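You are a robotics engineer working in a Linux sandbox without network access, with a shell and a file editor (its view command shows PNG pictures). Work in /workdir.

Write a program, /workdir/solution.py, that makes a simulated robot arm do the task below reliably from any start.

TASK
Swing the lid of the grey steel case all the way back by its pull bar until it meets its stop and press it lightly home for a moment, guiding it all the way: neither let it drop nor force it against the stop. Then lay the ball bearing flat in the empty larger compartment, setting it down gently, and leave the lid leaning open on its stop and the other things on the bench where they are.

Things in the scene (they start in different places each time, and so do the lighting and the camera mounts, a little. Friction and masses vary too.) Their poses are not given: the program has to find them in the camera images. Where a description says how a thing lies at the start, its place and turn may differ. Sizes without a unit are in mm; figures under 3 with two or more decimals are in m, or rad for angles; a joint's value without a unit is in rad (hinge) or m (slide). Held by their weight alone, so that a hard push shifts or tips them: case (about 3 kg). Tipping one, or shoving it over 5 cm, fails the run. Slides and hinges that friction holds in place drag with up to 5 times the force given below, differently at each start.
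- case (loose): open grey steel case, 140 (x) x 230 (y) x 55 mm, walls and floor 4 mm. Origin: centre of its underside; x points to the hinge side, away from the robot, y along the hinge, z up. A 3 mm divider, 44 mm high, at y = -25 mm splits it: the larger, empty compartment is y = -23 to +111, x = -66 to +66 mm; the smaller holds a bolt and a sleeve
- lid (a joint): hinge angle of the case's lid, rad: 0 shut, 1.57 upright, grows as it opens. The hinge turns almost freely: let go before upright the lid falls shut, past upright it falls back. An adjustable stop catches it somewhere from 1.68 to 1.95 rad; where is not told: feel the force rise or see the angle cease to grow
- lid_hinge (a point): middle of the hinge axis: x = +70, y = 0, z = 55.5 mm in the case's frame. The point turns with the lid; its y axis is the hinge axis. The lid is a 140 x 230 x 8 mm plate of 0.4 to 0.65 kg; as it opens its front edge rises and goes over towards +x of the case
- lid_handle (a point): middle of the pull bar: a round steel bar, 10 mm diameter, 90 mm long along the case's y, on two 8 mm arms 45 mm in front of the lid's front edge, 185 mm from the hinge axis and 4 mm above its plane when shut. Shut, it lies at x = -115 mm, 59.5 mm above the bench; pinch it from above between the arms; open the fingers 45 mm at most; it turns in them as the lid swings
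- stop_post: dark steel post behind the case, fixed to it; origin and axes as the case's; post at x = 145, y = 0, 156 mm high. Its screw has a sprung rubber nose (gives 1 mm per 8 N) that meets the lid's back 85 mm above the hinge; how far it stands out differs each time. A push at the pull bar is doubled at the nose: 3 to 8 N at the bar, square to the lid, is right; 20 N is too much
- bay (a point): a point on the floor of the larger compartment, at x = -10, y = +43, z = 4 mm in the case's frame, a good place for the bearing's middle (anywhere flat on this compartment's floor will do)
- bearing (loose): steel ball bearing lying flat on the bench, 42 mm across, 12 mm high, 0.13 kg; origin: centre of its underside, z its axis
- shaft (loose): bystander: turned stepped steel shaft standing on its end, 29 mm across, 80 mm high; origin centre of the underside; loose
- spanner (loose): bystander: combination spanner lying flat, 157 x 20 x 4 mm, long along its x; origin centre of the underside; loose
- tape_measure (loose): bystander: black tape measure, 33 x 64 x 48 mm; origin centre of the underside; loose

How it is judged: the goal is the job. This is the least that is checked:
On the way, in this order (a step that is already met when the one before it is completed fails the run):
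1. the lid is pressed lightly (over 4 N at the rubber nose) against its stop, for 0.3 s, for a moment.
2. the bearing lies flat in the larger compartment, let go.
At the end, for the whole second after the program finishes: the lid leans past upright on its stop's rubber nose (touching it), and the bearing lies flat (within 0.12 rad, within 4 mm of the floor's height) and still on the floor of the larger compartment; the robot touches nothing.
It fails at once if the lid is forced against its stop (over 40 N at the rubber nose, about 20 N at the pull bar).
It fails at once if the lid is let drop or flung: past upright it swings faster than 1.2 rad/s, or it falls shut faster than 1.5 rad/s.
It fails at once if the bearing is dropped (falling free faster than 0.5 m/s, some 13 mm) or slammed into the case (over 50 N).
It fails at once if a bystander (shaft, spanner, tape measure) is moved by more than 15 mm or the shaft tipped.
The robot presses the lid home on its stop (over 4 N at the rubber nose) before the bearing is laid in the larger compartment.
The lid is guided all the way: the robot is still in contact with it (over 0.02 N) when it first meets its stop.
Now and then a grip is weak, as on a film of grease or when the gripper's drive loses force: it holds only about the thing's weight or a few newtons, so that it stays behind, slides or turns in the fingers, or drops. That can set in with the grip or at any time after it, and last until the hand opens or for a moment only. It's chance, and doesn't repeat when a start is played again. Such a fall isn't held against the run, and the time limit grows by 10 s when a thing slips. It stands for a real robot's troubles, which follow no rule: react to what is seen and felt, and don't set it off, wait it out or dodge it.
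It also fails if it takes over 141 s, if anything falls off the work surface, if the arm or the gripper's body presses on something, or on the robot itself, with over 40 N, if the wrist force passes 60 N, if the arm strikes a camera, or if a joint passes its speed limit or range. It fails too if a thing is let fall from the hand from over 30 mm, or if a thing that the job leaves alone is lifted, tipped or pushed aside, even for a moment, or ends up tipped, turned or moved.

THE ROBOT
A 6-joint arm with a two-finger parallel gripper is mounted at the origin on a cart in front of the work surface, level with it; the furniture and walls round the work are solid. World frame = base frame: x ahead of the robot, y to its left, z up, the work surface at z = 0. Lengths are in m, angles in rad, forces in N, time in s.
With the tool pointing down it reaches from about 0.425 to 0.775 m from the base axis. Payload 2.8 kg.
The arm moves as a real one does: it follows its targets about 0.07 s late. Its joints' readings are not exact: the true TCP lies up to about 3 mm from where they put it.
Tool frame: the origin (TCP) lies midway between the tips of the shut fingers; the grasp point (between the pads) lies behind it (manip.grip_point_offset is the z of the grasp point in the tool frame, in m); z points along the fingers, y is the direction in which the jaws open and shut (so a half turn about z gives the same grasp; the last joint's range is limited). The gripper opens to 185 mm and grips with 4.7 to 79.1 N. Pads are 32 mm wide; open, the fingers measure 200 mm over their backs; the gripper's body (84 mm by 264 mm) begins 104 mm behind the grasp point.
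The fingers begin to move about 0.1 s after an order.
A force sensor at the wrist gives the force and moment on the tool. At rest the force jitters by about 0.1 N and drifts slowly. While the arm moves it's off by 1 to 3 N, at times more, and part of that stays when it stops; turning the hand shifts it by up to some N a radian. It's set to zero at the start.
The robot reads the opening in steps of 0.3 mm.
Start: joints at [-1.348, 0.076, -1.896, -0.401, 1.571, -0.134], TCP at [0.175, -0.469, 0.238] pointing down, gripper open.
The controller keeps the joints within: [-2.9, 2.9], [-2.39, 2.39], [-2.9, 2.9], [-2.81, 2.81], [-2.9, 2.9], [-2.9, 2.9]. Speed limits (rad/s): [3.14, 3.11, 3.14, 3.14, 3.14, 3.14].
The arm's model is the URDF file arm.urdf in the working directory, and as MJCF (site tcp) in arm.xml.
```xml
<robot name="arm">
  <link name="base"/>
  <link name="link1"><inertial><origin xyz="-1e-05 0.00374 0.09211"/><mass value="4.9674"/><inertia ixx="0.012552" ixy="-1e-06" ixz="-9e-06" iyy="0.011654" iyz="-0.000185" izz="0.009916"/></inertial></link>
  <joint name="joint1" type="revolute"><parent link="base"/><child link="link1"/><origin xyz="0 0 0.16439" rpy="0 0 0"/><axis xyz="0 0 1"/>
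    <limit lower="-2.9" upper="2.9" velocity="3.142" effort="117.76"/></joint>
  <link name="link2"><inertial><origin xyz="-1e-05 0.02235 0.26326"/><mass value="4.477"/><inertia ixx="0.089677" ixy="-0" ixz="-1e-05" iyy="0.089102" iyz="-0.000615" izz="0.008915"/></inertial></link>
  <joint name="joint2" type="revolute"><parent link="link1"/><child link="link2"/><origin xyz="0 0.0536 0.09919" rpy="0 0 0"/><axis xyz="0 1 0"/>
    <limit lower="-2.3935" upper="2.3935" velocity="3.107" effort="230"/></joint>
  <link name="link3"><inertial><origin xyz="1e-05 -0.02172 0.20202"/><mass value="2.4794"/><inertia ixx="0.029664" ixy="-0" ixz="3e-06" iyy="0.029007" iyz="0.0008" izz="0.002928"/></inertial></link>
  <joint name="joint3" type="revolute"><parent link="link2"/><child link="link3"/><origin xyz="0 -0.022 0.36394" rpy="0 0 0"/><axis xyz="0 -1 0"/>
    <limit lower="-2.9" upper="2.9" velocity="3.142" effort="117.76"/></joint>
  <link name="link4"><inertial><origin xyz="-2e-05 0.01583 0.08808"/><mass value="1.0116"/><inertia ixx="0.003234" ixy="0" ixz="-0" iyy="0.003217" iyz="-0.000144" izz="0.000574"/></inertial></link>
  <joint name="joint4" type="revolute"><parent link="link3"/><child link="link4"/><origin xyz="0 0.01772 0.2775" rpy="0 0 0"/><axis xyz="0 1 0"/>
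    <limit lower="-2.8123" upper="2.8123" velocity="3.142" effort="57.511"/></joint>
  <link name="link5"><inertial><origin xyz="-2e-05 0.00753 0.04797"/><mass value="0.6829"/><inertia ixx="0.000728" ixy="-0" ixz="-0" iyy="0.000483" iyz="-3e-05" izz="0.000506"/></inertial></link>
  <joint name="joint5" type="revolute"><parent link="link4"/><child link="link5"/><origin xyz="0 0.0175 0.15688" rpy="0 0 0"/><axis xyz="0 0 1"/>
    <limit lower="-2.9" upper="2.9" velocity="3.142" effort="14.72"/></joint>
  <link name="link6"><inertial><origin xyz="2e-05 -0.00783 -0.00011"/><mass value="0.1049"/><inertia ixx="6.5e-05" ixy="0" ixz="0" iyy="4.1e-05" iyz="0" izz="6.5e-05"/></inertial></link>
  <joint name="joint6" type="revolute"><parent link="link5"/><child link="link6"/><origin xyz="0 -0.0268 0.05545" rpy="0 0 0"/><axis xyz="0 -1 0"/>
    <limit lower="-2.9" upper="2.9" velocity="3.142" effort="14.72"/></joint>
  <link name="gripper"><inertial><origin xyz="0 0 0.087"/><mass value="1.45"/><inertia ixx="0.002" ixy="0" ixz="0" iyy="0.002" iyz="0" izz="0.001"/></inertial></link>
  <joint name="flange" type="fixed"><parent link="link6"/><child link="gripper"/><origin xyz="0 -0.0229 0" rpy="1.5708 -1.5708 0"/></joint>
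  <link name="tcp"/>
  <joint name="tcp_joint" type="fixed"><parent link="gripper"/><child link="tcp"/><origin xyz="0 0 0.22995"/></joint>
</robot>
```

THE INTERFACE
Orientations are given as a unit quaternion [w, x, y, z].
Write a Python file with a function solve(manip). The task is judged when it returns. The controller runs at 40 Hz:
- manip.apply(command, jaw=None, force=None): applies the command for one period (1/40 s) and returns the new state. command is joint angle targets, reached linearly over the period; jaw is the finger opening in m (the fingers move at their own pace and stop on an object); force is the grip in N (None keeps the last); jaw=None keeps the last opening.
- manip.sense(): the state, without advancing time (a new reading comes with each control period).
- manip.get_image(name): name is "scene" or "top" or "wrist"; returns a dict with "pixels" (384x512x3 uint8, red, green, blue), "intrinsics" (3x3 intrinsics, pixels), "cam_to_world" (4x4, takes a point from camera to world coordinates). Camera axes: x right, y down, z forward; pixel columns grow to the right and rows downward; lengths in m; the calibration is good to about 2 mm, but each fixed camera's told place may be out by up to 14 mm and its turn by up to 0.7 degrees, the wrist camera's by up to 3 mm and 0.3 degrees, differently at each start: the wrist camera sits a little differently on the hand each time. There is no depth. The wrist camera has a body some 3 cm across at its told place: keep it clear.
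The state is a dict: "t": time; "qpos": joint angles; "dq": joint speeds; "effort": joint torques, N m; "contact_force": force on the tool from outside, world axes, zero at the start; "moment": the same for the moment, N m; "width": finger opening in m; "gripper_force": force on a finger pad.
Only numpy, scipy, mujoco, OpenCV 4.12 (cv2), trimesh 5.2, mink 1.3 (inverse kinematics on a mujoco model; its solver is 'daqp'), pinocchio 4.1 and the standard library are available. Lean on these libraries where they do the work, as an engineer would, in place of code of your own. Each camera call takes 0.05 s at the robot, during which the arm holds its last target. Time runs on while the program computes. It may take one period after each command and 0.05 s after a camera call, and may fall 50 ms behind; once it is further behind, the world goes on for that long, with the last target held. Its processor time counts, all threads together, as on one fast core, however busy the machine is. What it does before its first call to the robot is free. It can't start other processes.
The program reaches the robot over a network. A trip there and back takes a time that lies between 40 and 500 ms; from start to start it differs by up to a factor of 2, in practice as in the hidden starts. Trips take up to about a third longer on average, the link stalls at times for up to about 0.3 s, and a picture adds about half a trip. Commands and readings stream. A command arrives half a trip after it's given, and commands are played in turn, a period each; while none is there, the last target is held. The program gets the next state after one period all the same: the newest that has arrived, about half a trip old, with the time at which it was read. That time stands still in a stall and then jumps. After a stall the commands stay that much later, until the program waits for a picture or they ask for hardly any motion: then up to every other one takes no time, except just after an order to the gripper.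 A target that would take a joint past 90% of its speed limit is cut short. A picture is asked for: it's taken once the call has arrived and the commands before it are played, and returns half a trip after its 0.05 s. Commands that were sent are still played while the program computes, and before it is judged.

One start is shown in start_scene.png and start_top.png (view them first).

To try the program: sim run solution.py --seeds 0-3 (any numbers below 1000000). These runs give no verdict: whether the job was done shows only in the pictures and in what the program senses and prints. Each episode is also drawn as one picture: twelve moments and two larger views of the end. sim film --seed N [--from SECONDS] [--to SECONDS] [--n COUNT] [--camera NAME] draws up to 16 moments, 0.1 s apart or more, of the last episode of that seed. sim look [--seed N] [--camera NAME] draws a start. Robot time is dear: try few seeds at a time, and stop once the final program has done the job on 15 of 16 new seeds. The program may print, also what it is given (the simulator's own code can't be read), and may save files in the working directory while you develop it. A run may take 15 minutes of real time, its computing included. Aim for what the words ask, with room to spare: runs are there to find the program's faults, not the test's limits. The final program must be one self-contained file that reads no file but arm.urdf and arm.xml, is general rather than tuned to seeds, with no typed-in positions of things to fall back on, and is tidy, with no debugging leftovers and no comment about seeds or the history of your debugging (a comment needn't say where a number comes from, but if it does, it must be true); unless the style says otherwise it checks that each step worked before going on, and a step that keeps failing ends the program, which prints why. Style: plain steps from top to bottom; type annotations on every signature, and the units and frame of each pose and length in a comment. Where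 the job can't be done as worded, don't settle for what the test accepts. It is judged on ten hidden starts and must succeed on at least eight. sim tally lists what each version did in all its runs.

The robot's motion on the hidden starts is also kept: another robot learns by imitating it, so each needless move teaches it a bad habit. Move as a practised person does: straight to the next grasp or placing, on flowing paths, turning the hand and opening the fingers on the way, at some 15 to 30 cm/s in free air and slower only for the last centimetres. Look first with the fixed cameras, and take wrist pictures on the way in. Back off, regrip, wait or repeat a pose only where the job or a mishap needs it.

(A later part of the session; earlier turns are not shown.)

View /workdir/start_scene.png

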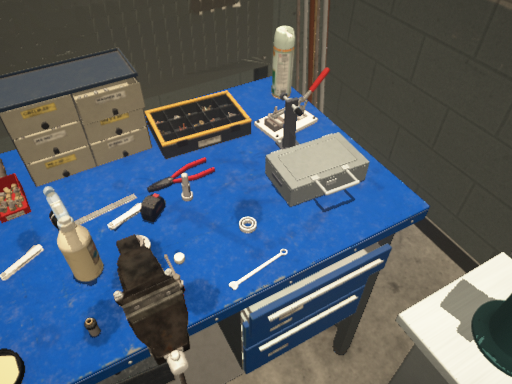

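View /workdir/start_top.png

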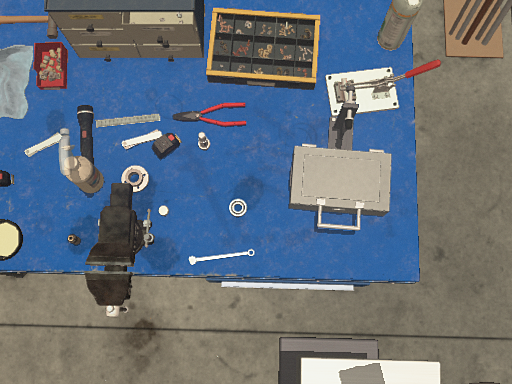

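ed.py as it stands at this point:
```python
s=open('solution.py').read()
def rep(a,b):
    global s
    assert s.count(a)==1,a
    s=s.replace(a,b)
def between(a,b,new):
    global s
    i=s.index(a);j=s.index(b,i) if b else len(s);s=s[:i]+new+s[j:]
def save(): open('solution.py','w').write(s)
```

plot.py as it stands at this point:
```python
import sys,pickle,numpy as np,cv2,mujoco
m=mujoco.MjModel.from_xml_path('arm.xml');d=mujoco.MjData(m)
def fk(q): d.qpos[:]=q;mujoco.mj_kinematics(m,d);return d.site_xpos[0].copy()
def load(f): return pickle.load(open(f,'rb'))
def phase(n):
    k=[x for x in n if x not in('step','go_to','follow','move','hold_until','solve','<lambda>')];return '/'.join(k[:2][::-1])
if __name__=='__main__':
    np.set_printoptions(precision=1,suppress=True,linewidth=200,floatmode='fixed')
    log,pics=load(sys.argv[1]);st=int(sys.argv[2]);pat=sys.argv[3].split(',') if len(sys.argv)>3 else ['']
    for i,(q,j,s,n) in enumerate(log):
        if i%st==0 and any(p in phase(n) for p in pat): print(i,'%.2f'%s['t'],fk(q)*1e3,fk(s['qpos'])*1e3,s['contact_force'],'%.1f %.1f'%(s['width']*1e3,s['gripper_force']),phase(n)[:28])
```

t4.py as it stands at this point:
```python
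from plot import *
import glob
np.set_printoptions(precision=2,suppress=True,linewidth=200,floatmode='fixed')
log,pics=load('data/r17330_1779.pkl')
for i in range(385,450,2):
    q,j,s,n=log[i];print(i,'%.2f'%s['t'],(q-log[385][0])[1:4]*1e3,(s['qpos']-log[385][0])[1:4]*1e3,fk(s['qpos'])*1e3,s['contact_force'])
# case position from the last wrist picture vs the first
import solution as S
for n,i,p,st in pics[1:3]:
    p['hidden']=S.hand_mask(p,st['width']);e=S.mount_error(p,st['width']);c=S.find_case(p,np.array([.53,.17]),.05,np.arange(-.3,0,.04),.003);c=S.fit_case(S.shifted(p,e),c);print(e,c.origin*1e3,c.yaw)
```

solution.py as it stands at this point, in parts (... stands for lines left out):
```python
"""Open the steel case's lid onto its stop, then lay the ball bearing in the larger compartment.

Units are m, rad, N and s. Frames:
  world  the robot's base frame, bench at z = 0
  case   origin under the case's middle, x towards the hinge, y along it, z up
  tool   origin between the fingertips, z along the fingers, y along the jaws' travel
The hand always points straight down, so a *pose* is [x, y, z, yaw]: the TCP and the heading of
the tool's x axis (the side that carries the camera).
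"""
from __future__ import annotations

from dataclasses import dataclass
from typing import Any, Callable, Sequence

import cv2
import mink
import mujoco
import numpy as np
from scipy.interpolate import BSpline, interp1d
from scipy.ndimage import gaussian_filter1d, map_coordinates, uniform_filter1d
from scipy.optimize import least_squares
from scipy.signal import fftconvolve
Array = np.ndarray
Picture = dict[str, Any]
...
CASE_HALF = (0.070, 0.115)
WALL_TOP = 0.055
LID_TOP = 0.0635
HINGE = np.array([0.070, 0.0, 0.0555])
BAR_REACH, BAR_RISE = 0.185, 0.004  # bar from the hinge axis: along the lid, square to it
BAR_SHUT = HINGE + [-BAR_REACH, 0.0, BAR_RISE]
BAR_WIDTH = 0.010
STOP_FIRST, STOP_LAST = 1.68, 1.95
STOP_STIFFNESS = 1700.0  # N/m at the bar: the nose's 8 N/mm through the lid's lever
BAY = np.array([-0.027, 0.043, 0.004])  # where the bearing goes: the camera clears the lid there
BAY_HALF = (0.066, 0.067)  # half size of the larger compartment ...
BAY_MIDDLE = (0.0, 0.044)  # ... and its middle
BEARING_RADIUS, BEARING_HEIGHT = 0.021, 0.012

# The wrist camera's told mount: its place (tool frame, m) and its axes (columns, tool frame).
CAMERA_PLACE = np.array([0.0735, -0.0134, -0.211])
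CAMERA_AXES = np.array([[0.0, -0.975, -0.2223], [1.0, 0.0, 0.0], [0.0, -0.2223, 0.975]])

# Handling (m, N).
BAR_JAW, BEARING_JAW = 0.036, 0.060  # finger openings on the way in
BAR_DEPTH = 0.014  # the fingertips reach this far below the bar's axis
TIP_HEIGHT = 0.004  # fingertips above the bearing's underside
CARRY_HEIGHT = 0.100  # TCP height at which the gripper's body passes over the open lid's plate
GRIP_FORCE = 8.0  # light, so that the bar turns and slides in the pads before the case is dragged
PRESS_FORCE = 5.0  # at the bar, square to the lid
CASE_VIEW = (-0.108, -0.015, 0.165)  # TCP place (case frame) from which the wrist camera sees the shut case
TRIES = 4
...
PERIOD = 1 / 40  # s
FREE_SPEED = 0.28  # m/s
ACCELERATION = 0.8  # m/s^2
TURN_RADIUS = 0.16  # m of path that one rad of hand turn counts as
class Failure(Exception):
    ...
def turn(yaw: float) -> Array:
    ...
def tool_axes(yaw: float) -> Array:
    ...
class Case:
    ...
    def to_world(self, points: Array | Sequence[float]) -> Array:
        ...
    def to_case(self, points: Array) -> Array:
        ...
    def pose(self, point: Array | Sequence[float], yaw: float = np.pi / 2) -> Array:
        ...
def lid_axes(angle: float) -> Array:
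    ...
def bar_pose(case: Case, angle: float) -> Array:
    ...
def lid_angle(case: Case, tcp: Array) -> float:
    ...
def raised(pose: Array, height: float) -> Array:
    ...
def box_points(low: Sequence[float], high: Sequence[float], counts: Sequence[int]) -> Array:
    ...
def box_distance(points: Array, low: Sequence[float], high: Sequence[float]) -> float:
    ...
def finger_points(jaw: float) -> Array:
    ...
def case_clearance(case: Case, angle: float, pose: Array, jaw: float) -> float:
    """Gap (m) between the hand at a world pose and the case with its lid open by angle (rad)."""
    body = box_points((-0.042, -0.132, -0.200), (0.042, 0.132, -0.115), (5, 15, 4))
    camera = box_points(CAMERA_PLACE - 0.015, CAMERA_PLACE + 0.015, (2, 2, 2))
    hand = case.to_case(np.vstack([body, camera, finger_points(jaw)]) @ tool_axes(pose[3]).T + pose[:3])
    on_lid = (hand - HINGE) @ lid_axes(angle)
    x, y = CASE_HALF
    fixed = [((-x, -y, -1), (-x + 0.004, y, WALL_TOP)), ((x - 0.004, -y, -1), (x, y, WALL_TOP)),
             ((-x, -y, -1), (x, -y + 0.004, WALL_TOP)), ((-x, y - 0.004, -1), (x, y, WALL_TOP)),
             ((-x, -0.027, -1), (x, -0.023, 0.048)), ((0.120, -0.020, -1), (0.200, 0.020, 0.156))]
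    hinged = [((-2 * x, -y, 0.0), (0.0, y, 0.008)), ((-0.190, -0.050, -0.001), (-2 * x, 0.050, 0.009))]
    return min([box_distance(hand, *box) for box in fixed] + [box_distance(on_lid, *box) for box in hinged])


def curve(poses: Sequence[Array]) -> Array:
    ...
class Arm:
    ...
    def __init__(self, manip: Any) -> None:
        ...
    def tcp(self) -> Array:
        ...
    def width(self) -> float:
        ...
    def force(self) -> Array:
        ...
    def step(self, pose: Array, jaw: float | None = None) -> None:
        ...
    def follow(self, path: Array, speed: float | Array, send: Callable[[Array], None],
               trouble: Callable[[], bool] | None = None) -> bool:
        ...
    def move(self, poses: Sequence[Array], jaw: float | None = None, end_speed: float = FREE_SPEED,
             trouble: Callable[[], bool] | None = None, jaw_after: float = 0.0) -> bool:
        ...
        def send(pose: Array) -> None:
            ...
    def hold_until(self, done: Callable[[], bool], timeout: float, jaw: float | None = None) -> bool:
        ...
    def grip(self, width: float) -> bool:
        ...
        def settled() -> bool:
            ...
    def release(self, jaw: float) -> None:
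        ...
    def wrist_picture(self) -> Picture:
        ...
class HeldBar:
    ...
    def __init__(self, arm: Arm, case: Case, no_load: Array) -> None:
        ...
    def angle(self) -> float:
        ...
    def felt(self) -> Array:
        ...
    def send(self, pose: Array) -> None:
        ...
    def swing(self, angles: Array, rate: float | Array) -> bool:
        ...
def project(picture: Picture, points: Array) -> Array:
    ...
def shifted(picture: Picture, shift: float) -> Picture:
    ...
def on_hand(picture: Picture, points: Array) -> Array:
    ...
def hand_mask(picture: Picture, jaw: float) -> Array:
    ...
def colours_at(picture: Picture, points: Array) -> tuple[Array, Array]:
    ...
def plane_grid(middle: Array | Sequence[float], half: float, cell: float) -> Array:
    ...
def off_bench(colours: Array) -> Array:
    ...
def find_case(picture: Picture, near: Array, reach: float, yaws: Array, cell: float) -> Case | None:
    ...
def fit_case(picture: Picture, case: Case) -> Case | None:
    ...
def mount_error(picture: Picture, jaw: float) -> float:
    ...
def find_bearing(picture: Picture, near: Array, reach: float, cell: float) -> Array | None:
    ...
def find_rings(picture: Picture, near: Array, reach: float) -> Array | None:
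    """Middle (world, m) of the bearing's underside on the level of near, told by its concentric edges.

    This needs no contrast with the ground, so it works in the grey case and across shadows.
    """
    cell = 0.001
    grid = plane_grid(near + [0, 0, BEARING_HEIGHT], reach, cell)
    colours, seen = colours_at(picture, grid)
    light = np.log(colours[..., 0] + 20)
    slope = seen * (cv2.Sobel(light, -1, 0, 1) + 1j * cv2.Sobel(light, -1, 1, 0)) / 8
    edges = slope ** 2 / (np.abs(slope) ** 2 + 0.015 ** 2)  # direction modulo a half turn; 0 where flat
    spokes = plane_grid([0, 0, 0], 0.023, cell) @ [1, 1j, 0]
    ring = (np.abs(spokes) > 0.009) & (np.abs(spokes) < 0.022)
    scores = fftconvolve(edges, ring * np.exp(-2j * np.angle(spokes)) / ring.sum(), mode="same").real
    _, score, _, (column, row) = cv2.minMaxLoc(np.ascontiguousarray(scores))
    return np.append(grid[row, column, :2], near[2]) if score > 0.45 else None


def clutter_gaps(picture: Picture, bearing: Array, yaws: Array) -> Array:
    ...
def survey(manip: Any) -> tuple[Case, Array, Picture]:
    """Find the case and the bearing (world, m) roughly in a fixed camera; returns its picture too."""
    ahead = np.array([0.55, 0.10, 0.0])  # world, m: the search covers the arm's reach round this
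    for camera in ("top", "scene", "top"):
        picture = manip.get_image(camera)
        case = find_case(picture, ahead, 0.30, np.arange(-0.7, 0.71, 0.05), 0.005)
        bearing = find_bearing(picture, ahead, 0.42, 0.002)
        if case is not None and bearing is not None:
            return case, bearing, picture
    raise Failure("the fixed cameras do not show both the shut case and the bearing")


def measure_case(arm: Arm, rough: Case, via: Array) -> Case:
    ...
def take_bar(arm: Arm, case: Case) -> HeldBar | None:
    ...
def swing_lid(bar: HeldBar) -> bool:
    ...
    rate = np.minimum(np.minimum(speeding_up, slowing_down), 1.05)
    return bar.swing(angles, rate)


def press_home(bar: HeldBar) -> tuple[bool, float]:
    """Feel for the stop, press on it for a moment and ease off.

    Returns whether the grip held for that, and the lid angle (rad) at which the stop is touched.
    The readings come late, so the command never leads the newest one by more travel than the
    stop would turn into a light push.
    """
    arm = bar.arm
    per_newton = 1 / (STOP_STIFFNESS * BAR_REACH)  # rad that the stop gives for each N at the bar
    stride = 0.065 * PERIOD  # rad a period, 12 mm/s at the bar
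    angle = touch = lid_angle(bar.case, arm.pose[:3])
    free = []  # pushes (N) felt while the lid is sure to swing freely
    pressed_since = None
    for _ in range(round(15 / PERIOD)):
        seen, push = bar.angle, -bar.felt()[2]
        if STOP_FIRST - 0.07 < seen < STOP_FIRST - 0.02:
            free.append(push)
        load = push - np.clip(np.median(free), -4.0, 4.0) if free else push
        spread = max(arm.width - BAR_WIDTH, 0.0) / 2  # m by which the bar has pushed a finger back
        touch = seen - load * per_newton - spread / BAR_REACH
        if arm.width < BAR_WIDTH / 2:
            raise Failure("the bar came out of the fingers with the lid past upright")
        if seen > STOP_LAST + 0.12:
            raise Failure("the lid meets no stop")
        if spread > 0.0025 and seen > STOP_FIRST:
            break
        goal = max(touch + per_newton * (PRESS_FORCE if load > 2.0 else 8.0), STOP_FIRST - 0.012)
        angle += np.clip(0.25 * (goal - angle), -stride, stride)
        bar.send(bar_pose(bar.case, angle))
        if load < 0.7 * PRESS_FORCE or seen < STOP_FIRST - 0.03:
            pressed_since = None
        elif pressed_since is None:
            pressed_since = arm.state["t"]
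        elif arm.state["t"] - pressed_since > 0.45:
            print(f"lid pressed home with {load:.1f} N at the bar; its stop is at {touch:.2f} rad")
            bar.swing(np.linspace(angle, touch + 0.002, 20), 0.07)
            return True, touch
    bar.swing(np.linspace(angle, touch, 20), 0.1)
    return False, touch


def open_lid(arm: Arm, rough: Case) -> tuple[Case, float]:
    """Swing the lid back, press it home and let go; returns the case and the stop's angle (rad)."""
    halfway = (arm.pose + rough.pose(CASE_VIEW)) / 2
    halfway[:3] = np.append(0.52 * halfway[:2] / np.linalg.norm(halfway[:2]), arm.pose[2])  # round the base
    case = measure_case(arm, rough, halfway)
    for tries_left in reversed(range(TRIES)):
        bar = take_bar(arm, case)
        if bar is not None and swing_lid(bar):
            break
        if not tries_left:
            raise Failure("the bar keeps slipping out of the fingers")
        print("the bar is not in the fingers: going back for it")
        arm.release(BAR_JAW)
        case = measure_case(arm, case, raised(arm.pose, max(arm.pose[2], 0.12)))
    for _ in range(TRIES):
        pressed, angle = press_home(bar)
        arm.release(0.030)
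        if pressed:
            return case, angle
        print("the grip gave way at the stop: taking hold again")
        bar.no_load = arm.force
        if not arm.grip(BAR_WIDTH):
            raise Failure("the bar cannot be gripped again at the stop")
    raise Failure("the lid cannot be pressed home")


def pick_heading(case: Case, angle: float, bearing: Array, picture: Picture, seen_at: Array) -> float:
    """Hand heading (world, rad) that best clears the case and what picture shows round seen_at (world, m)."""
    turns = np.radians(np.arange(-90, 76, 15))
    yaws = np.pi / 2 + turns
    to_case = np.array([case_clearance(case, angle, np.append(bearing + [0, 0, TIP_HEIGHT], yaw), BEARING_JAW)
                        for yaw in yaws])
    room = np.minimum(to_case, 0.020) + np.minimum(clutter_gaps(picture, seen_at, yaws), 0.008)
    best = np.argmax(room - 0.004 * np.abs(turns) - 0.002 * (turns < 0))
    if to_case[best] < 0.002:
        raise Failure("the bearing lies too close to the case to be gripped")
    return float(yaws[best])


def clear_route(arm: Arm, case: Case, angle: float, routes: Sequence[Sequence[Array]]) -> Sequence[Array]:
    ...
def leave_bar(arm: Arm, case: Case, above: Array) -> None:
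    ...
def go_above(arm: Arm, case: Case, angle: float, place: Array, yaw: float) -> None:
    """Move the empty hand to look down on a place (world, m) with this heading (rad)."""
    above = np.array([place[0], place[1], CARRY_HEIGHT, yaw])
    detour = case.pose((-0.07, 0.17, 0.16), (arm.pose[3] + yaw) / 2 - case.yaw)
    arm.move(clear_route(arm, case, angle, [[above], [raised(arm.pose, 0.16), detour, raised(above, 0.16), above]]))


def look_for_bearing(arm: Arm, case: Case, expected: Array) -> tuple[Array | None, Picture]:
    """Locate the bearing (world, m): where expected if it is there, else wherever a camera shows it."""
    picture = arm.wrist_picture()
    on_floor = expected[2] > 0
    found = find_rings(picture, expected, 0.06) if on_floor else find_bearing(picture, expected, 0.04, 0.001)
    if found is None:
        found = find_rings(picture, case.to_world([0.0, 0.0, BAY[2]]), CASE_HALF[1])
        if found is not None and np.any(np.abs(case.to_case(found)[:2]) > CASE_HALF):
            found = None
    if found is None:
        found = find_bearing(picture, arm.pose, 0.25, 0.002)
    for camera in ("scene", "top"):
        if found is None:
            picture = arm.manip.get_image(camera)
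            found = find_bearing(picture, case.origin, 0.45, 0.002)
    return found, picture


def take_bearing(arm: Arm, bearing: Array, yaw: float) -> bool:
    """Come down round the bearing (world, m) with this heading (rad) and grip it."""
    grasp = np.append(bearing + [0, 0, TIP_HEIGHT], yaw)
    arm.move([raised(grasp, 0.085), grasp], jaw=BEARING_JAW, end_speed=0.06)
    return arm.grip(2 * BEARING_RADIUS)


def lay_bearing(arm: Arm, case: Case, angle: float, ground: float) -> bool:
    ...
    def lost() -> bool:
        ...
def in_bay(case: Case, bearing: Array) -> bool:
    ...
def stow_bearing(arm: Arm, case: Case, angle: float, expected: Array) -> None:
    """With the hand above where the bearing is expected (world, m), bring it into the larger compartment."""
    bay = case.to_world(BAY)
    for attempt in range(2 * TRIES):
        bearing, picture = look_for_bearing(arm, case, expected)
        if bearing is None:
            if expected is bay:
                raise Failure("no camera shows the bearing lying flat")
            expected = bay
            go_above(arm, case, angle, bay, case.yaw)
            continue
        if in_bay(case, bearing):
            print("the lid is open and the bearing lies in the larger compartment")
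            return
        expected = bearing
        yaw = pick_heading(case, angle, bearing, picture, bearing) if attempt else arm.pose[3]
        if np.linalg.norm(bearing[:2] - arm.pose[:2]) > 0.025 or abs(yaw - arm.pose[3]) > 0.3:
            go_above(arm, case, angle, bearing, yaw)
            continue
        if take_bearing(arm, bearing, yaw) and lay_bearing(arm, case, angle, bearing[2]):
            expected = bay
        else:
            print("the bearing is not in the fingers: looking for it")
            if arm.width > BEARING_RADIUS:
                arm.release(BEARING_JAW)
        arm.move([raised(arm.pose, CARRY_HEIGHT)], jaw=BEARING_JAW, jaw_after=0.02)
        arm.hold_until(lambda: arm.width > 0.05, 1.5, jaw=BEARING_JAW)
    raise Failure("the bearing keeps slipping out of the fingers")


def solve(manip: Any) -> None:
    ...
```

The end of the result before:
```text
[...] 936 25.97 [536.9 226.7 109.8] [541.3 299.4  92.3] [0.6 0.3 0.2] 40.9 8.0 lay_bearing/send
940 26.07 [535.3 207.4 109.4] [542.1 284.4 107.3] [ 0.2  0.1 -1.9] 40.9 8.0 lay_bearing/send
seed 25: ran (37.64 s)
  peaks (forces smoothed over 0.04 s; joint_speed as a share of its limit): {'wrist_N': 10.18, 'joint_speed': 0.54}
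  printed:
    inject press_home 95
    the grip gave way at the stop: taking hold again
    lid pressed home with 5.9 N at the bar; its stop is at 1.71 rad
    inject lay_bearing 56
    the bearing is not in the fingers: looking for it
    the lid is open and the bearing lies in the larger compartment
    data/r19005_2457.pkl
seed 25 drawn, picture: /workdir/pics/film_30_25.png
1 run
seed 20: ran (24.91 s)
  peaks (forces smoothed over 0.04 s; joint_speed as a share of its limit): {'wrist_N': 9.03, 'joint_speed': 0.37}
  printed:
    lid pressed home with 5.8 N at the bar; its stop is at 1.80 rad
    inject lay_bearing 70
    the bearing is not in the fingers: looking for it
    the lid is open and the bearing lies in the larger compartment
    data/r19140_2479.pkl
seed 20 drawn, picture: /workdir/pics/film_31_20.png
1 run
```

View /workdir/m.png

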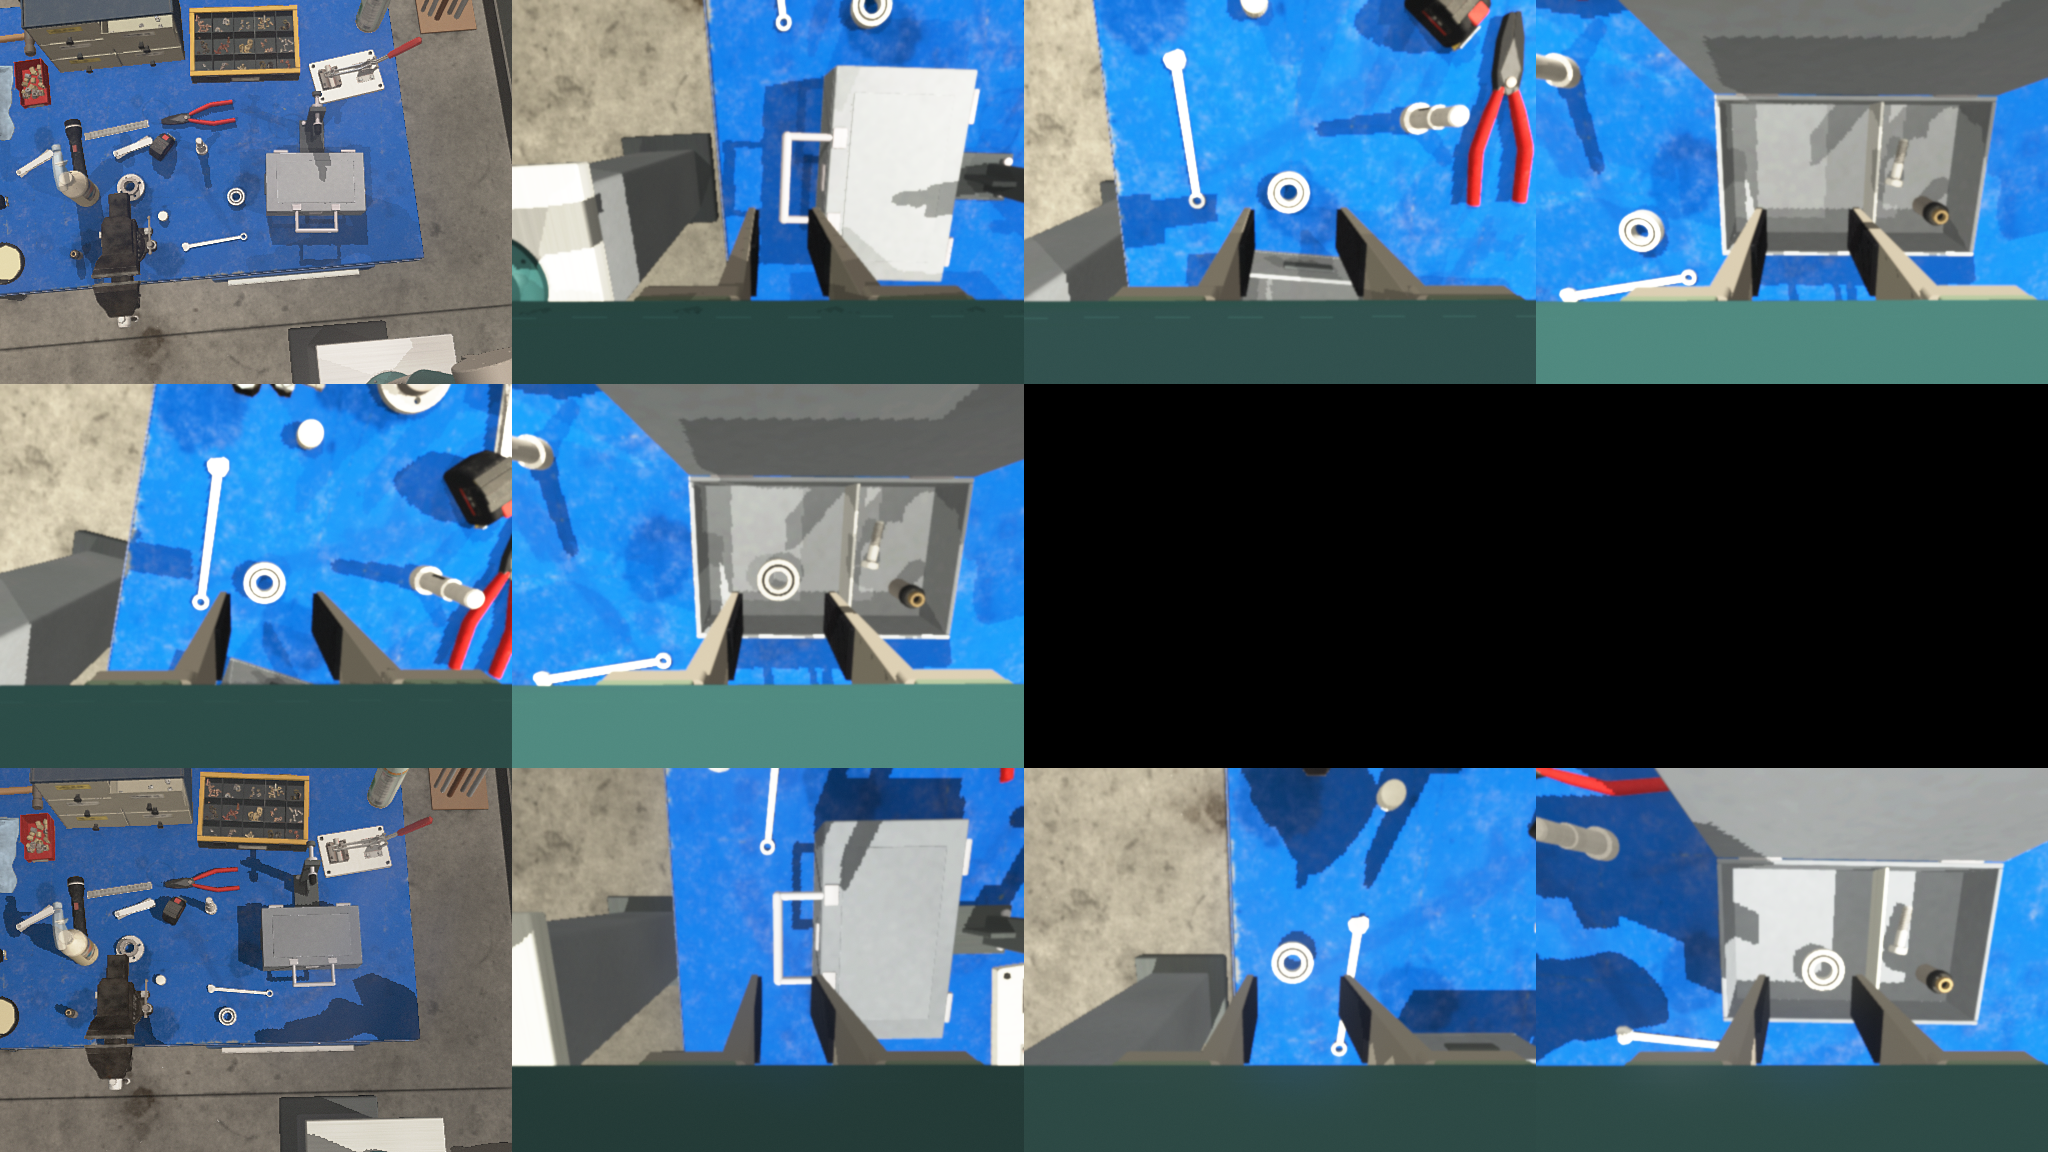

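```bash
cd /workdir; python - <<'E'
from ed import *
between("def open_lid","def pick_heading",'''def rest_lid(bar: HeldBar) -> float | None:
    """Press the lid home and let go; returns the stop's angle (rad), or None if the bar is lost."""
    arm = bar.arm
    for _ in range(TRIES):
        pressed, angle = press_home(bar)
        arm.release(0.030)
        if pressed:
            return angle
        print("the lid is not pressed home: taking hold again")
        bar.no_load = arm.force
        if not arm.grip(BAR_WIDTH):
            return None
    raise Failure("the lid cannot be pressed home")


def open_lid(arm: Arm, case: Case) -> tuple[Case, float]:
    """Open the roughly located case onto its stop; returns its exact place and the stop's angle (rad)."""
    via = (arm.pose + case.pose(CASE_VIEW)) / 2
    via[:3] = np.append(0.52 * via[:2] / np.linalg.norm(via[:2]), arm.pose[2])  # 0.52 m from the base's axis
    for _ in range(TRIES):
        case = measure_case(arm, case, via)
        bar = take_bar(arm, case)
        angle = rest_lid(bar) if bar is not None and swing_lid(bar) else None
        if angle is not None:
            return case, angle
        print("the bar is not in the fingers: going back for it")
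        arm.release(BAR_JAW)
        if lid_angle(case, arm.pose[:3]) > np.pi / 2:  # the lid may be standing: lift clear of its bar
            arm.move([raised(arm.pose, arm.pose[2] + 0.05)])
        via = raised(arm.pose, max(arm.pose[2], 0.12))
    raise Failure("the bar keeps slipping out of the fingers")


''')
between('''        if arm.width < BAR_WIDTH / 2:
            raise''',"        goal = max(",'''        if arm.width < BAR_WIDTH / 2 or seen > STOP_LAST + 0.12 or (spread > 0.0025 and seen > STOP_FIRST):
            break
''')
rep("Returns whether the grip held for that,","Returns whether that worked,")
between("def look_for_bearing","def take_bearing",'''def look_for_bearing(arm: Arm, case: Case, expected: Array) -> tuple[Array | None, Picture]:
    """Locate the bearing (world, m): where expected if it is there, else wherever a camera shows it."""
    picture = arm.wrist_picture()
    found = find_bearing(picture, expected, 0.04, 0.001) if expected[2] < BAY[2] else None
    if found is None:
        found = find_rings(picture, expected, 0.06)
    if found is None:
        found = find_rings(picture, case.to_world([0.0, 0.0, BAY[2]]), CASE_HALF[1])
        if found is not None and np.any(np.abs(case.to_case(found)[:2]) > CASE_HALF):
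            found = None
    if found is None:
        found = find_bearing(picture, arm.pose, 0.25, 0.002)
    for camera in ("scene", "top"):
        if found is None:
            picture = arm.manip.get_image(camera)
            found = find_bearing(picture, case.origin, 0.45, 0.002)
    return found, picture


''')
rep('''        if np.linalg.norm(bearing[:2] - arm.pose[:2]) > 0.025 or abs(yaw - arm.pose[3]) > 0.3:
''','''        from_wrist = "hidden" in picture  # only the wrist camera is exact enough to grip by
        if not from_wrist or np.linalg.norm(bearing[:2] - arm.pose[:2]) > 0.025 or abs(yaw - arm.pose[3]) > 0.3:
''')
rep('''    ahead = np.array([0.55, 0.10, 0.0])  # world, m: the search covers the arm's reach round this
''','')
rep("picture, ahead, 0.30","picture, SEARCH_MIDDLE, 0.30");rep("picture, ahead, 0.42","picture, SEARCH_MIDDLE, 0.42")
rep("# Handling (m, N).","# Middle (world, m) of the stretch of bench that the fixed cameras search.\nSEARCH_MIDDLE = np.array([0.55, 0.10, 0.0])\n\n# Handling (m, N).")
save()
E
cat > t6.py <<'E'
import glob,pickle,numpy as np,cv2,solution as S
from plot import fk
_ml=cv2.minMaxLoc;L=[]
def ml(x):
    r=_ml(x);L.append(round(r[1],2));return r
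cv2.minMaxLoc=ml
def sc():
    v=max(L);L.clear();return v
for f in sorted(glob.glob('old/r*')+glob.glob('data/r*')):
    log,pics=pickle.load(open(f,'rb'))
    if len(pics)!=4: continue
    r=S.find_case(pics[0][2],S.SEARCH_MIDDLE,.3,np.arange(-.7,.71,.05),.005);a=sc();b=S.find_bearing(pics[0][2],S.SEARCH_MIDDLE,.42,.002);o=[a,sc()]
    for k in (1,2,3): pics[k][2]['hidden']=S.hand_mask(pics[k][2],pics[k][3]['width'])
    c=S.find_case(pics[1][2],r.origin,.05,r.yaw+np.arange(-.12,.13,.04),.003);o.append(sc());c=S.fit_case(pics[1][2],c)
    e=b+c.origin-r.origin;b2=S.find_bearing(pics[2][2],e,.04,.001);o.append(sc());S.find_rings(pics[2][2],e,.06);o.append(sc())
    S.find_rings(pics[3][2],c.to_world(S.BAY),.06);o.append(sc());S.find_rings(pics[3][2],c.to_world([0,-.07,.004]),.05);o.append(sc())
    print(o,np.round((c.origin-r.origin)[:2]*1e3),round(c.yaw-r.yaw,3),np.round((b2-e)[:2]*1e3))
E
python t6.py; python -m pyflakes solution.py; awk 'length>120' solution.py; cat solution.py | sed -n '/the steps/,$p'
```

```text
[0.83, 0.94, 0.75, 0.96, 0.73, 0.68, 0.22] [ 3. 12.] 0.016 [2. 1.]
[0.86, 0.95, 0.7, 0.94, 0.72, 0.84, 0.23] [-3.  1.] 0.011 [-3. -1.]
[0.85, 0.96, 0.74, 0.91, 0.84, 0.87, 0.21] [ 0. 10.] -0.001 [-1.  2.]
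[0.84, 0.94, 0.63, 0.93, 0.62, 0.65, 0.15] [  9. -21.] -0.028 [0. 3.]
[0.84, 0.96, 0.67, 0.94, 0.69, 0.68, 0.17] [-7. -4.] 0.002 [-6. -1.]
[0.83, 0.94, 0.75, 0.96, 0.74, 0.65, 0.15] [ 3. 12.] 0.016 [2. 1.]
[0.82, 0.91, 0.65, 0.92, 0.47, 0.63, 0.15] [-12.  -9.] 0.009 [-3. -2.]
[0.85, 0.95, 0.72, 0.9, 0.56, 0.59, 0.19] [4. 8.] 0.016 [-6.  1.]
[0.7, 0.95, 0.67, 0.95, 0.7, 0.77, 0.24] [10. -5.] -0.056 [-7. 11.]
[0.82, 0.94, 0.68, 0.94, 0.63, 0.83, 0.17] [13. -2.] -0.03 [-2.  5.]
[0.83, 0.92, 0.63, 0.94, 0.67, 0.6, 0.19] [ 21. -10.] -0.025 [-7.  2.]
[0.83, 0.94, 0.66, 0.95, 0.81, 0.71, 0.21] [ 12. -15.] 0.005 [-1.  0.]
[0.82, 0.94, 0.68, 0.93, 0.57, 0.7, 0.19] [-4.  2.] -0.057 [-1.  3.]
[0.82, 0.91, 0.65, 0.92, 0.47, 0.64, 0.14] [-12.  -9.] 0.009 [-3. -2.]
[0.85, 0.95, 0.72, 0.9, 0.56, 0.59, 0.21] [4. 8.] 0.016 [-6.  1.]
[0.7, 0.95, 0.67, 0.95, 0.69, 0.76, 0.21] [10. -5.] -0.056 [-7. 11.]
[0.83, 0.92, 0.63, 0.94, 0.65, 0.59, 0.19] [ 21. -10.] -0.025 [-7.  2.]
[0.82, 0.91, 0.65, 0.92, 0.48, 0.64, 0.16] [-12.  -9.] 0.009 [-3. -2.]
[0.85, 0.95, 0.72, 0.9, 0.56, 0.59, 0.18] [4. 8.] 0.016 [-6.  1.]
[0.83, 0.92, 0.63, 0.94, 0.65, 0.59, 0.19] [ 21. -10.] -0.025 [-7.  2.]
# ---------------------------------------------------------------- the steps

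def survey(manip: Any) -> tuple[Case, Array, Picture]:
    """Find the case and the bearing (world, m) roughly in a fixed camera; returns its picture too."""
    for camera in ("top", "scene", "top"):
        picture = manip.get_image(camera)
        case = find_case(picture, SEARCH_MIDDLE, 0.30, np.arange(-0.7, 0.71, 0.05), 0.005)
        bearing = find_bearing(picture, SEARCH_MIDDLE, 0.42, 0.002)
        if case is not None and bearing is not None:
            return case, bearing, picture
    raise Failure("the fixed cameras do not show both the shut case and the bearing")


def measure_case(arm: Arm, rough: Case, via: Array) -> Case:
    """Come in over the bar past a world pose and locate the shut case in a wrist picture."""
    arm.move([via, rough.pose(CASE_VIEW)], jaw=BAR_JAW)
    for _ in range(TRIES):
        picture = arm.wrist_picture()
        error = mount_error(picture, arm.width)
        picture = shifted(picture, error - arm.camera_shift)
        arm.camera_shift = error
        case = find_case(picture, rough.origin, 0.05, rough.yaw + np.arange(-0.12, 0.13, 0.04), 0.003)
        case = case and fit_case(picture, case)
        if case is not None:
            return case
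        arm.move([arm.pose + [0.0, 0.0, 0.02, 0.0]])
    raise Failure("the wrist camera does not show the shut case")


def take_bar(arm: Arm, case: Case) -> HeldBar | None:
    """Come down on the shut lid's bar and pinch it."""
    no_load = arm.force
    grasp = bar_pose(case, 0.0)
    arm.move([raised(grasp, 0.10), grasp], jaw=BAR_JAW, end_speed=0.10)
    return HeldBar(arm, case, no_load) if arm.grip(BAR_WIDTH) else None


def swing_lid(bar: HeldBar) -> bool:
    """Lead the bar round the hinge to just short of the earliest stop; False if it is lost."""
    angles = np.linspace(0.0, STOP_FIRST - 0.05, 240)
    # In rad/s. A brisk start would make the arm's heavy joints lag and drag the case.
    speeding_up = np.sqrt(0.05 ** 2 + 2 * 1.0 * angles)
    slowing_down = np.sqrt(0.08 ** 2 + 2 * 1.3 * (angles[-1] - angles))
    rate = np.minimum(np.minimum(speeding_up, slowing_down), 1.05)
    return bar.swing(angles, rate)


def press_home(bar: HeldBar) -> tuple[bool, float]:
    """Feel for the stop, press on it for a moment and ease off.

    Returns whether that worked, and the lid angle (rad) at which the stop is touched.
    The readings come late, so the command never leads the newest one by more travel than the
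    stop would turn into a light push.
    """
    arm = bar.arm
    per_newton = 1 / (STOP_STIFFNESS * BAR_REACH)  # rad that the stop gives for each N at the bar
    stride = 0.065 * PERIOD  # rad a period, 12 mm/s at the bar
    angle = touch = lid_angle(bar.case, arm.pose[:3])
    free = []  # pushes (N) felt while the lid is sure to swing freely
    pressed_since = None
    for _ in range(round(15 / PERIOD)):
        seen, push = bar.angle, -bar.felt()[2]
        if STOP_FIRST - 0.07 < seen < STOP_FIRST - 0.02:
            free.append(push)
        load = push - np.clip(np.median(free), -4.0, 4.0) if free else push
        spread = max(arm.width - BAR_WIDTH, 0.0) / 2  # m by which the bar has pushed a finger back
        touch = seen - load * per_newton - spread / BAR_REACH
        if arm.width < BAR_WIDTH / 2 or seen > STOP_LAST + 0.12 or (spread > 0.0025 and seen > STOP_FIRST):
            break
        goal = max(touch + per_newton * (PRESS_FORCE if load > 2.0 else 8.0), STOP_FIRST - 0.012)
        angle += np.clip(0.25 * (goal - angle), -stride, stride)
        bar.send(bar_pose(bar.case, angle))
        if load < 0.7 * PRESS_FORCE or seen < STOP_FIRST - 0.03:
            pressed_since = None
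        elif pressed_since is None:
            pressed_since = arm.state["t"]
        elif arm.state["t"] - pressed_since > 0.45:
            print(f"lid pressed home with {load:.1f} N at the bar; its stop is at {touch:.2f} rad")
            bar.swing(np.linspace(angle, touch + 0.002, 20), 0.07)
            return True, touch
    bar.swing(np.linspace(angle, touch, 20), 0.1)
    return False, touch


def rest_lid(bar: HeldBar) -> float | None:
    """Press the lid home and let go; returns the stop's angle (rad), or None if the bar is lost."""
    arm = bar.arm
    for _ in range(TRIES):
        pressed, angle = press_home(bar)
        arm.release(0.030)
        if pressed:
            return angle
        print("the lid is not pressed home: taking hold again")
        bar.no_load = arm.force
        if not arm.grip(BAR_WIDTH):
            return None
    raise Failure("the lid cannot be pressed home")


def open_lid(arm: Arm, case: Case) -> tuple[Case, float]:
    """Open the roughly located case onto its stop; returns its exact place and the stop's angle (rad)."""
    via = (arm.pose + case.pose(CASE_VIEW)) / 2
    via[:3] = np.append(0.52 * via[:2] / np.linalg.norm(via[:2]), arm.pose[2])  # 0.52 m from the base's axis
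    for _ in range(TRIES):
        case = measure_case(arm, case, via)
        bar = take_bar(arm, case)
        angle = rest_lid(bar) if bar is not None and swing_lid(bar) else None
        if angle is not None:
            return case, angle
        print("the bar is not in the fingers: going back for it")
        arm.release(BAR_JAW)
        if lid_angle(case, arm.pose[:3]) > np.pi / 2:  # the lid may be standing: lift clear of its bar
            arm.move([raised(arm.pose, arm.pose[2] + 0.05)])
        via = raised(arm.pose, max(arm.pose[2], 0.12))
    raise Failure("the bar keeps slipping out of the fingers")


def pick_heading(case: Case, angle: float, bearing: Array, picture: Picture, seen_at: Array) -> float:
    """Hand heading (world, rad) that best clears the case and what picture shows round seen_at (world, m)."""
    turns = np.radians(np.arange(-90, 76, 15))
    yaws = np.pi / 2 + turns
    to_case = np.array([case_clearance(case, angle, np.append(bearing + [0, 0, TIP_HEIGHT], yaw), BEARING_JAW)
                        for yaw in yaws])
    room = np.minimum(to_case, 0.020) + np.minimum(clutter_gaps(picture, seen_at, yaws), 0.008)
    best = np.argmax(room - 0.004 * np.abs(turns) - 0.002 * (turns < 0))
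    if to_case[best] < 0.002:
        raise Failure("the bearing lies too close to the case to be gripped")
    return float(yaws[best])


def clear_route(arm: Arm, case: Case, angle: float, routes: Sequence[Sequence[Array]]) -> Sequence[Array]:
    """The first of the routes (world poses) that keeps the hand well off the open case, else the roomiest."""
    enough = min(0.018, case_clearance(case, angle, arm.pose, BEARING_JAW) - 0.002)
    gaps = []
    for route in routes:
        gaps.append(min(case_clearance(case, angle, pose, BEARING_JAW) for pose in curve([arm.pose, *route])[9::10]))
        if gaps[-1] > enough:
            break
    return routes[int(np.argmax(gaps))]


def leave_bar(arm: Arm, case: Case, above: Array) -> None:
    """Lift the fingers off the bar and go round the lid's corner to a world pose above the bearing."""
    top = arm.pose[2] + 0.055
    x, y, _ = case.to_case(above[:3])
    beside = case.pose(((x + HINGE[0]) / 2, max(0.8 * y, 0.15), top), (above[3] + arm.pose[3]) / 2 - case.yaw)
    arm.move([raised(arm.pose, top), beside, above], jaw=BEARING_JAW, jaw_after=0.05)


def go_above(arm: Arm, case: Case, angle: float, place: Array, yaw: float) -> None:
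    """Move the empty hand to look down on a place (world, m) with this heading (rad)."""
    above = np.array([place[0], place[1], CARRY_HEIGHT, yaw])
    detour = case.pose((-0.07, 0.17, 0.16), (arm.pose[3] + yaw) / 2 - case.yaw)
    arm.move(clear_route(arm, case, angle, [[above], [raised(arm.pose, 0.16), detour, raised(above, 0.16), above]]))


def look_for_bearing(arm: Arm, case: Case, expected: Array) -> tuple[Array | None, Picture]:
    """Locate the bearing (world, m): where expected if it is there, else wherever a camera shows it."""
    picture = arm.wrist_picture()
    found = find_bearing(picture, expected, 0.04, 0.001) if expected[2] < BAY[2] else None
    if found is None:
        found = find_rings(picture, expected, 0.06)
    if found is None:
        found = find_rings(picture, case.to_world([0.0, 0.0, BAY[2]]), CASE_HALF[1])
        if found is not None and np.any(np.abs(case.to_case(found)[:2]) > CASE_HALF):
            found = None
    if found is None:
        found = find_bearing(picture, arm.pose, 0.25, 0.002)
    for camera in ("scene", "top"):
        if found is None:
            picture = arm.manip.get_image(camera)
            found = find_bearing(picture, case.origin, 0.45, 0.002)
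    return found, picture


def take_bearing(arm: Arm, bearing: Array, yaw: float) -> bool:
    """Come down round the bearing (world, m) with this heading (rad) and grip it."""
    grasp = np.append(bearing + [0, 0, TIP_HEIGHT], yaw)
    arm.move([raised(grasp, 0.085), grasp], jaw=BEARING_JAW, end_speed=0.06)
    return arm.grip(2 * BEARING_RADIUS)


def lay_bearing(arm: Arm, case: Case, angle: float, ground: float) -> bool:
    """Carry the bearing from a ground level (world, m) onto the larger compartment's floor; False if it is lost."""
    def lost() -> bool:
        """The fingers have closed on nothing."""
        return arm.width < 1.7 * BEARING_RADIUS

    no_load = arm.force[2]
    down = case.pose(BAY + [0, 0, arm.tcp[2] - ground], 0.0)
    # The fast part ends with the fingertips higher than a bearing that has just dropped out of them.
    hover = raised(down, down[2] + BEARING_HEIGHT - TIP_HEIGHT + 0.001)
    x, y, _ = case.to_case(arm.pose[:3])
    top = CARRY_HEIGHT + 0.01
    heading = arm.pose[3] - case.yaw
    corners = [[case.pose(((x + BAY[0]) / 2, (y + BAY[1]) / 2, top), heading / 3)],
               [case.pose((min(x, -0.04), max(0.6 * y, 0.15), top), 0.0)],
               [case.pose((min(x, -0.01), max(y, 0.19), top), heading), case.pose((-0.06, 0.15, top), 0.0)]]
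    routes = [[raised(arm.pose, top), *corner, raised(down, CARRY_HEIGHT), hover] for corner in corners]
    if not arm.move(clear_route(arm, case, angle, routes), end_speed=0.06, trouble=lost):
        return False
    hanging = []  # vertical forces (N) felt on the last stretch, while the bearing still hangs
    for _ in range(round(5 / PERIOD)):
        if lost():
            return False
        height, lift = arm.tcp[2] - down[2], arm.force[2]
        if 0.004 < height < 0.015:
            hanging.append(lift)
        felt = lift > no_load + 6.0 or (bool(hanging) and lift > np.median(hanging) + 2.0)
        if (felt and height < 0.008) or height < -0.003:
            break
        # The readings come late: lead them by 4 mm down to the expected floor, by 1.5 mm past it.
        lowest = down[2] + min(height - 0.0015, max(height - 0.004, -0.0005))
        arm.step(raised(down, np.clip(lowest, arm.pose[2] - 0.015 * PERIOD, arm.pose[2])))
    else:
        raise Failure("the bearing does not come down on the compartment's floor")
    arm.release(0.056)
    return True


def in_bay(case: Case, bearing: Array) -> bool:
    """Whether a bearing at this place (world, m) lies inside the larger compartment."""
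    offset = np.abs(case.to_case(bearing)[:2] - BAY_MIDDLE)
    return bool(np.all(offset < np.array(BAY_HALF) - BEARING_RADIUS / 2))


def stow_bearing(arm: Arm, case: Case, angle: float, expected: Array) -> None:
    """With the hand above where the bearing is expected (world, m), bring it into the larger compartment."""
    bay = case.to_world(BAY)
    for attempt in range(2 * TRIES):
        bearing, picture = look_for_bearing(arm, case, expected)
        if bearing is None:
            if expected is bay:
                raise Failure("no camera shows the bearing lying flat")
            expected = bay
            go_above(arm, case, angle, bay, case.yaw)
            continue
        if in_bay(case, bearing):
            print("the lid is open and the bearing lies in the larger compartment")
            return
        expected = bearing
        yaw = pick_heading(case, angle, bearing, picture, bearing) if attempt else arm.pose[3]
        from_wrist = "hidden" in picture  # only the wrist camera is exact enough to grip by
        if not from_wrist or np.linalg.norm(bearing[:2] - arm.pose[:2]) > 0.025 or abs(yaw - arm.pose[3]) > 0.3:
            go_above(arm, case, angle, bearing, yaw)
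            continue
        if take_bearing(arm, bearing, yaw) and lay_bearing(arm, case, angle, bearing[2]):
            expected = bay
        else:
            print("the bearing is not in the fingers: looking for it")
            if arm.width > BEARING_RADIUS:
                arm.release(BEARING_JAW)
        arm.move([raised(arm.pose, CARRY_HEIGHT)], jaw=BEARING_JAW, jaw_after=0.02)
        arm.hold_until(lambda: arm.width > 0.05, 1.5, jaw=BEARING_JAW)
    raise Failure("the bearing keeps slipping out of the fingers")


def solve(manip: Any) -> None:
    """Do the whole job; prints why if a step cannot be done."""
    try:
        arm = Arm(manip)
        rough_case, rough_bearing, overview = survey(manip)
        case, angle = open_lid(arm, rough_case)
        bearing = rough_bearing + case.origin - rough_case.origin  # the fixed camera errs alike for both
        yaw = pick_heading(case, angle, bearing, overview, rough_bearing)
        leave_bar(arm, case, np.array([bearing[0], bearing[1], CARRY_HEIGHT, yaw]))
        stow_bearing(arm, case, angle, bearing)
    except Failure as failure:
        print(f"Stopped: {failure}.")
```

```bash
cd /workdir; python - <<'E'
from ed import *
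rep("score > 0.45","score > 0.4")
between("    best = np.argmax(room","def clear_route",'''    return float(yaws[np.argmax(room - 0.004 * np.abs(turns) - 0.002 * (turns < 0))])  # room, then least turn


''')
rep("def take_bearing(arm: Arm, bearing: Array, yaw: float)","def take_bearing(arm: Arm, case: Case, angle: float, bearing: Array, yaw: float)")
rep('''    arm.move([raised(grasp, 0.085)''','''    if case_clearance(case, angle, grasp, BEARING_JAW) < 0.002:
        raise Failure("the bearing lies too close to the case to be gripped")
    arm.move([raised(grasp, 0.085)''')
rep("take_bearing(arm, bearing, yaw)","take_bearing(arm, case, angle, bearing, yaw)")
rep('''        from_wrist = "hidden" in picture  # only the wrist camera is exact enough to grip by
''','')
rep('''        if in_bay(case, bearing):''','''        from_wrist = "hidden" in picture  # only the wrist camera is exact enough to judge and grip by
        if from_wrist and in_bay(case, bearing):''')
rep("    corners = [[case.pose","    # Ways in (case frame, m), from the most direct to one that backs away from the lid before turning.\n    corners = [[case.pose")
rep("    top = CARRY_HEIGHT + 0.01\n","    top = CARRY_HEIGHT + 0.01  # world, m\n")
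rep("    top = arm.pose[2] + 0.055\n","    top = arm.pose[2] + 0.055  # world, m: clear of the bar\n")
rep("(arm.pose[3] + yaw) / 2 - case.yaw)\n","(arm.pose[3] + yaw) / 2 - case.yaw)  # off the case's front left corner\n")
rep('''the tool's x axis (the side that carries the camera).
''','''the tool's x axis (the side that carries the camera). In the steps, *angle* is the lid's hinge angle.
''')
rep('''    fixed = [((-x''','''    # Boxes by two corners (m): walls, divider and post in the case frame; plate and bar from the hinge.
    fixed = [((-x''')
rep('''    body = box_points((-0.042, -0.132, -0.200), (0.042, 0.132, -0.115), (5, 15, 4))''','''    body = box_points((-0.042, -0.132, -0.200), (0.042, 0.132, -0.115), (5, 15, 4))  # tool frame, m''')
save()
E
awk 'length>120' solution.py; python -c "import solution"; sim run solution.py --seeds 100-107 | grep -v drawn
```

```text
seed 100: ran (24.04 s)
  peaks (forces smoothed over 0.04 s; joint_speed as a share of its limit): {'wrist_N': 8.64, 'joint_speed': 0.51}
  printed:
    lid pressed home with 5.5 N at the bar; its stop is at 1.79 rad
    the lid is open and the bearing lies in the larger compartment
seed 101: ran (24.87 s)
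  peaks (forces smoothed over 0.04 s; joint_speed as a share of its limit): {'wrist_N': 9.83, 'joint_speed': 0.43}
  printed:
    lid pressed home with 5.9 N at the bar; its stop is at 1.77 rad
    the lid is open and the bearing lies in the larger compartment
seed 102: ran (25.4 s)
  peaks (forces smoothed over 0.04 s; joint_speed as a share of its limit): {'wrist_N': 9.71, 'joint_speed': 0.42}
  printed:
    lid pressed home with 5.4 N at the bar; its stop is at 1.85 rad
    the lid is open and the bearing lies in the larger compartment
seed 103: ran (31.52 s)
  peaks (forces smoothed over 0.04 s; joint_speed as a share of its limit): {'wrist_N': 9.67, 'joint_speed': 0.37}
  printed:
    lid pressed home with 6.5 N at the bar; its stop is at 1.89 rad
    the bearing is not in the fingers: looking for it
    the lid is open and the bearing lies in the larger compartment
seed 104: ran (23.75 s)
  peaks (forces smoothed over 0.04 s; joint_speed as a share of its limit): {'wrist_N': 10.06, 'joint_speed': 0.55}
  printed:
    lid pressed home with 5.8 N at the bar; its stop is at 1.77 rad
    the lid is open and the bearing lies in the larger compartment
seed 105: ran (29.44 s)
  peaks (forces smoothed over 0.04 s; joint_speed as a share of its limit): {'wrist_N': 12.98, 'joint_speed': 0.42}
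  printed:
    lid pressed home with 6.8 N at the bar; its stop is at 1.80 rad
    the lid is open and the bearing lies in the larger compartment
seed 106: ran (31.6 s)
  peaks (forces smoothed over 0.04 s; joint_speed as a share of its limit): {'wrist_N': 8.21, 'joint_speed': 0.44}
  printed:
    lid pressed home with 6.7 N at the bar; its stop is at 1.87 rad
    the lid is open and the bearing lies in the larger compartment
seed 107: ran (25.44 s)
  peaks (forces smoothed over 0.04 s; joint_speed as a share of its limit): {'wrist_N': 9.21, 'joint_speed': 0.39}
  printed:
    lid pressed home with 5.7 N at the bar; its stop is at 1.81 rad
    the lid is open and the bearing lies in the larger compartment
8 run
```

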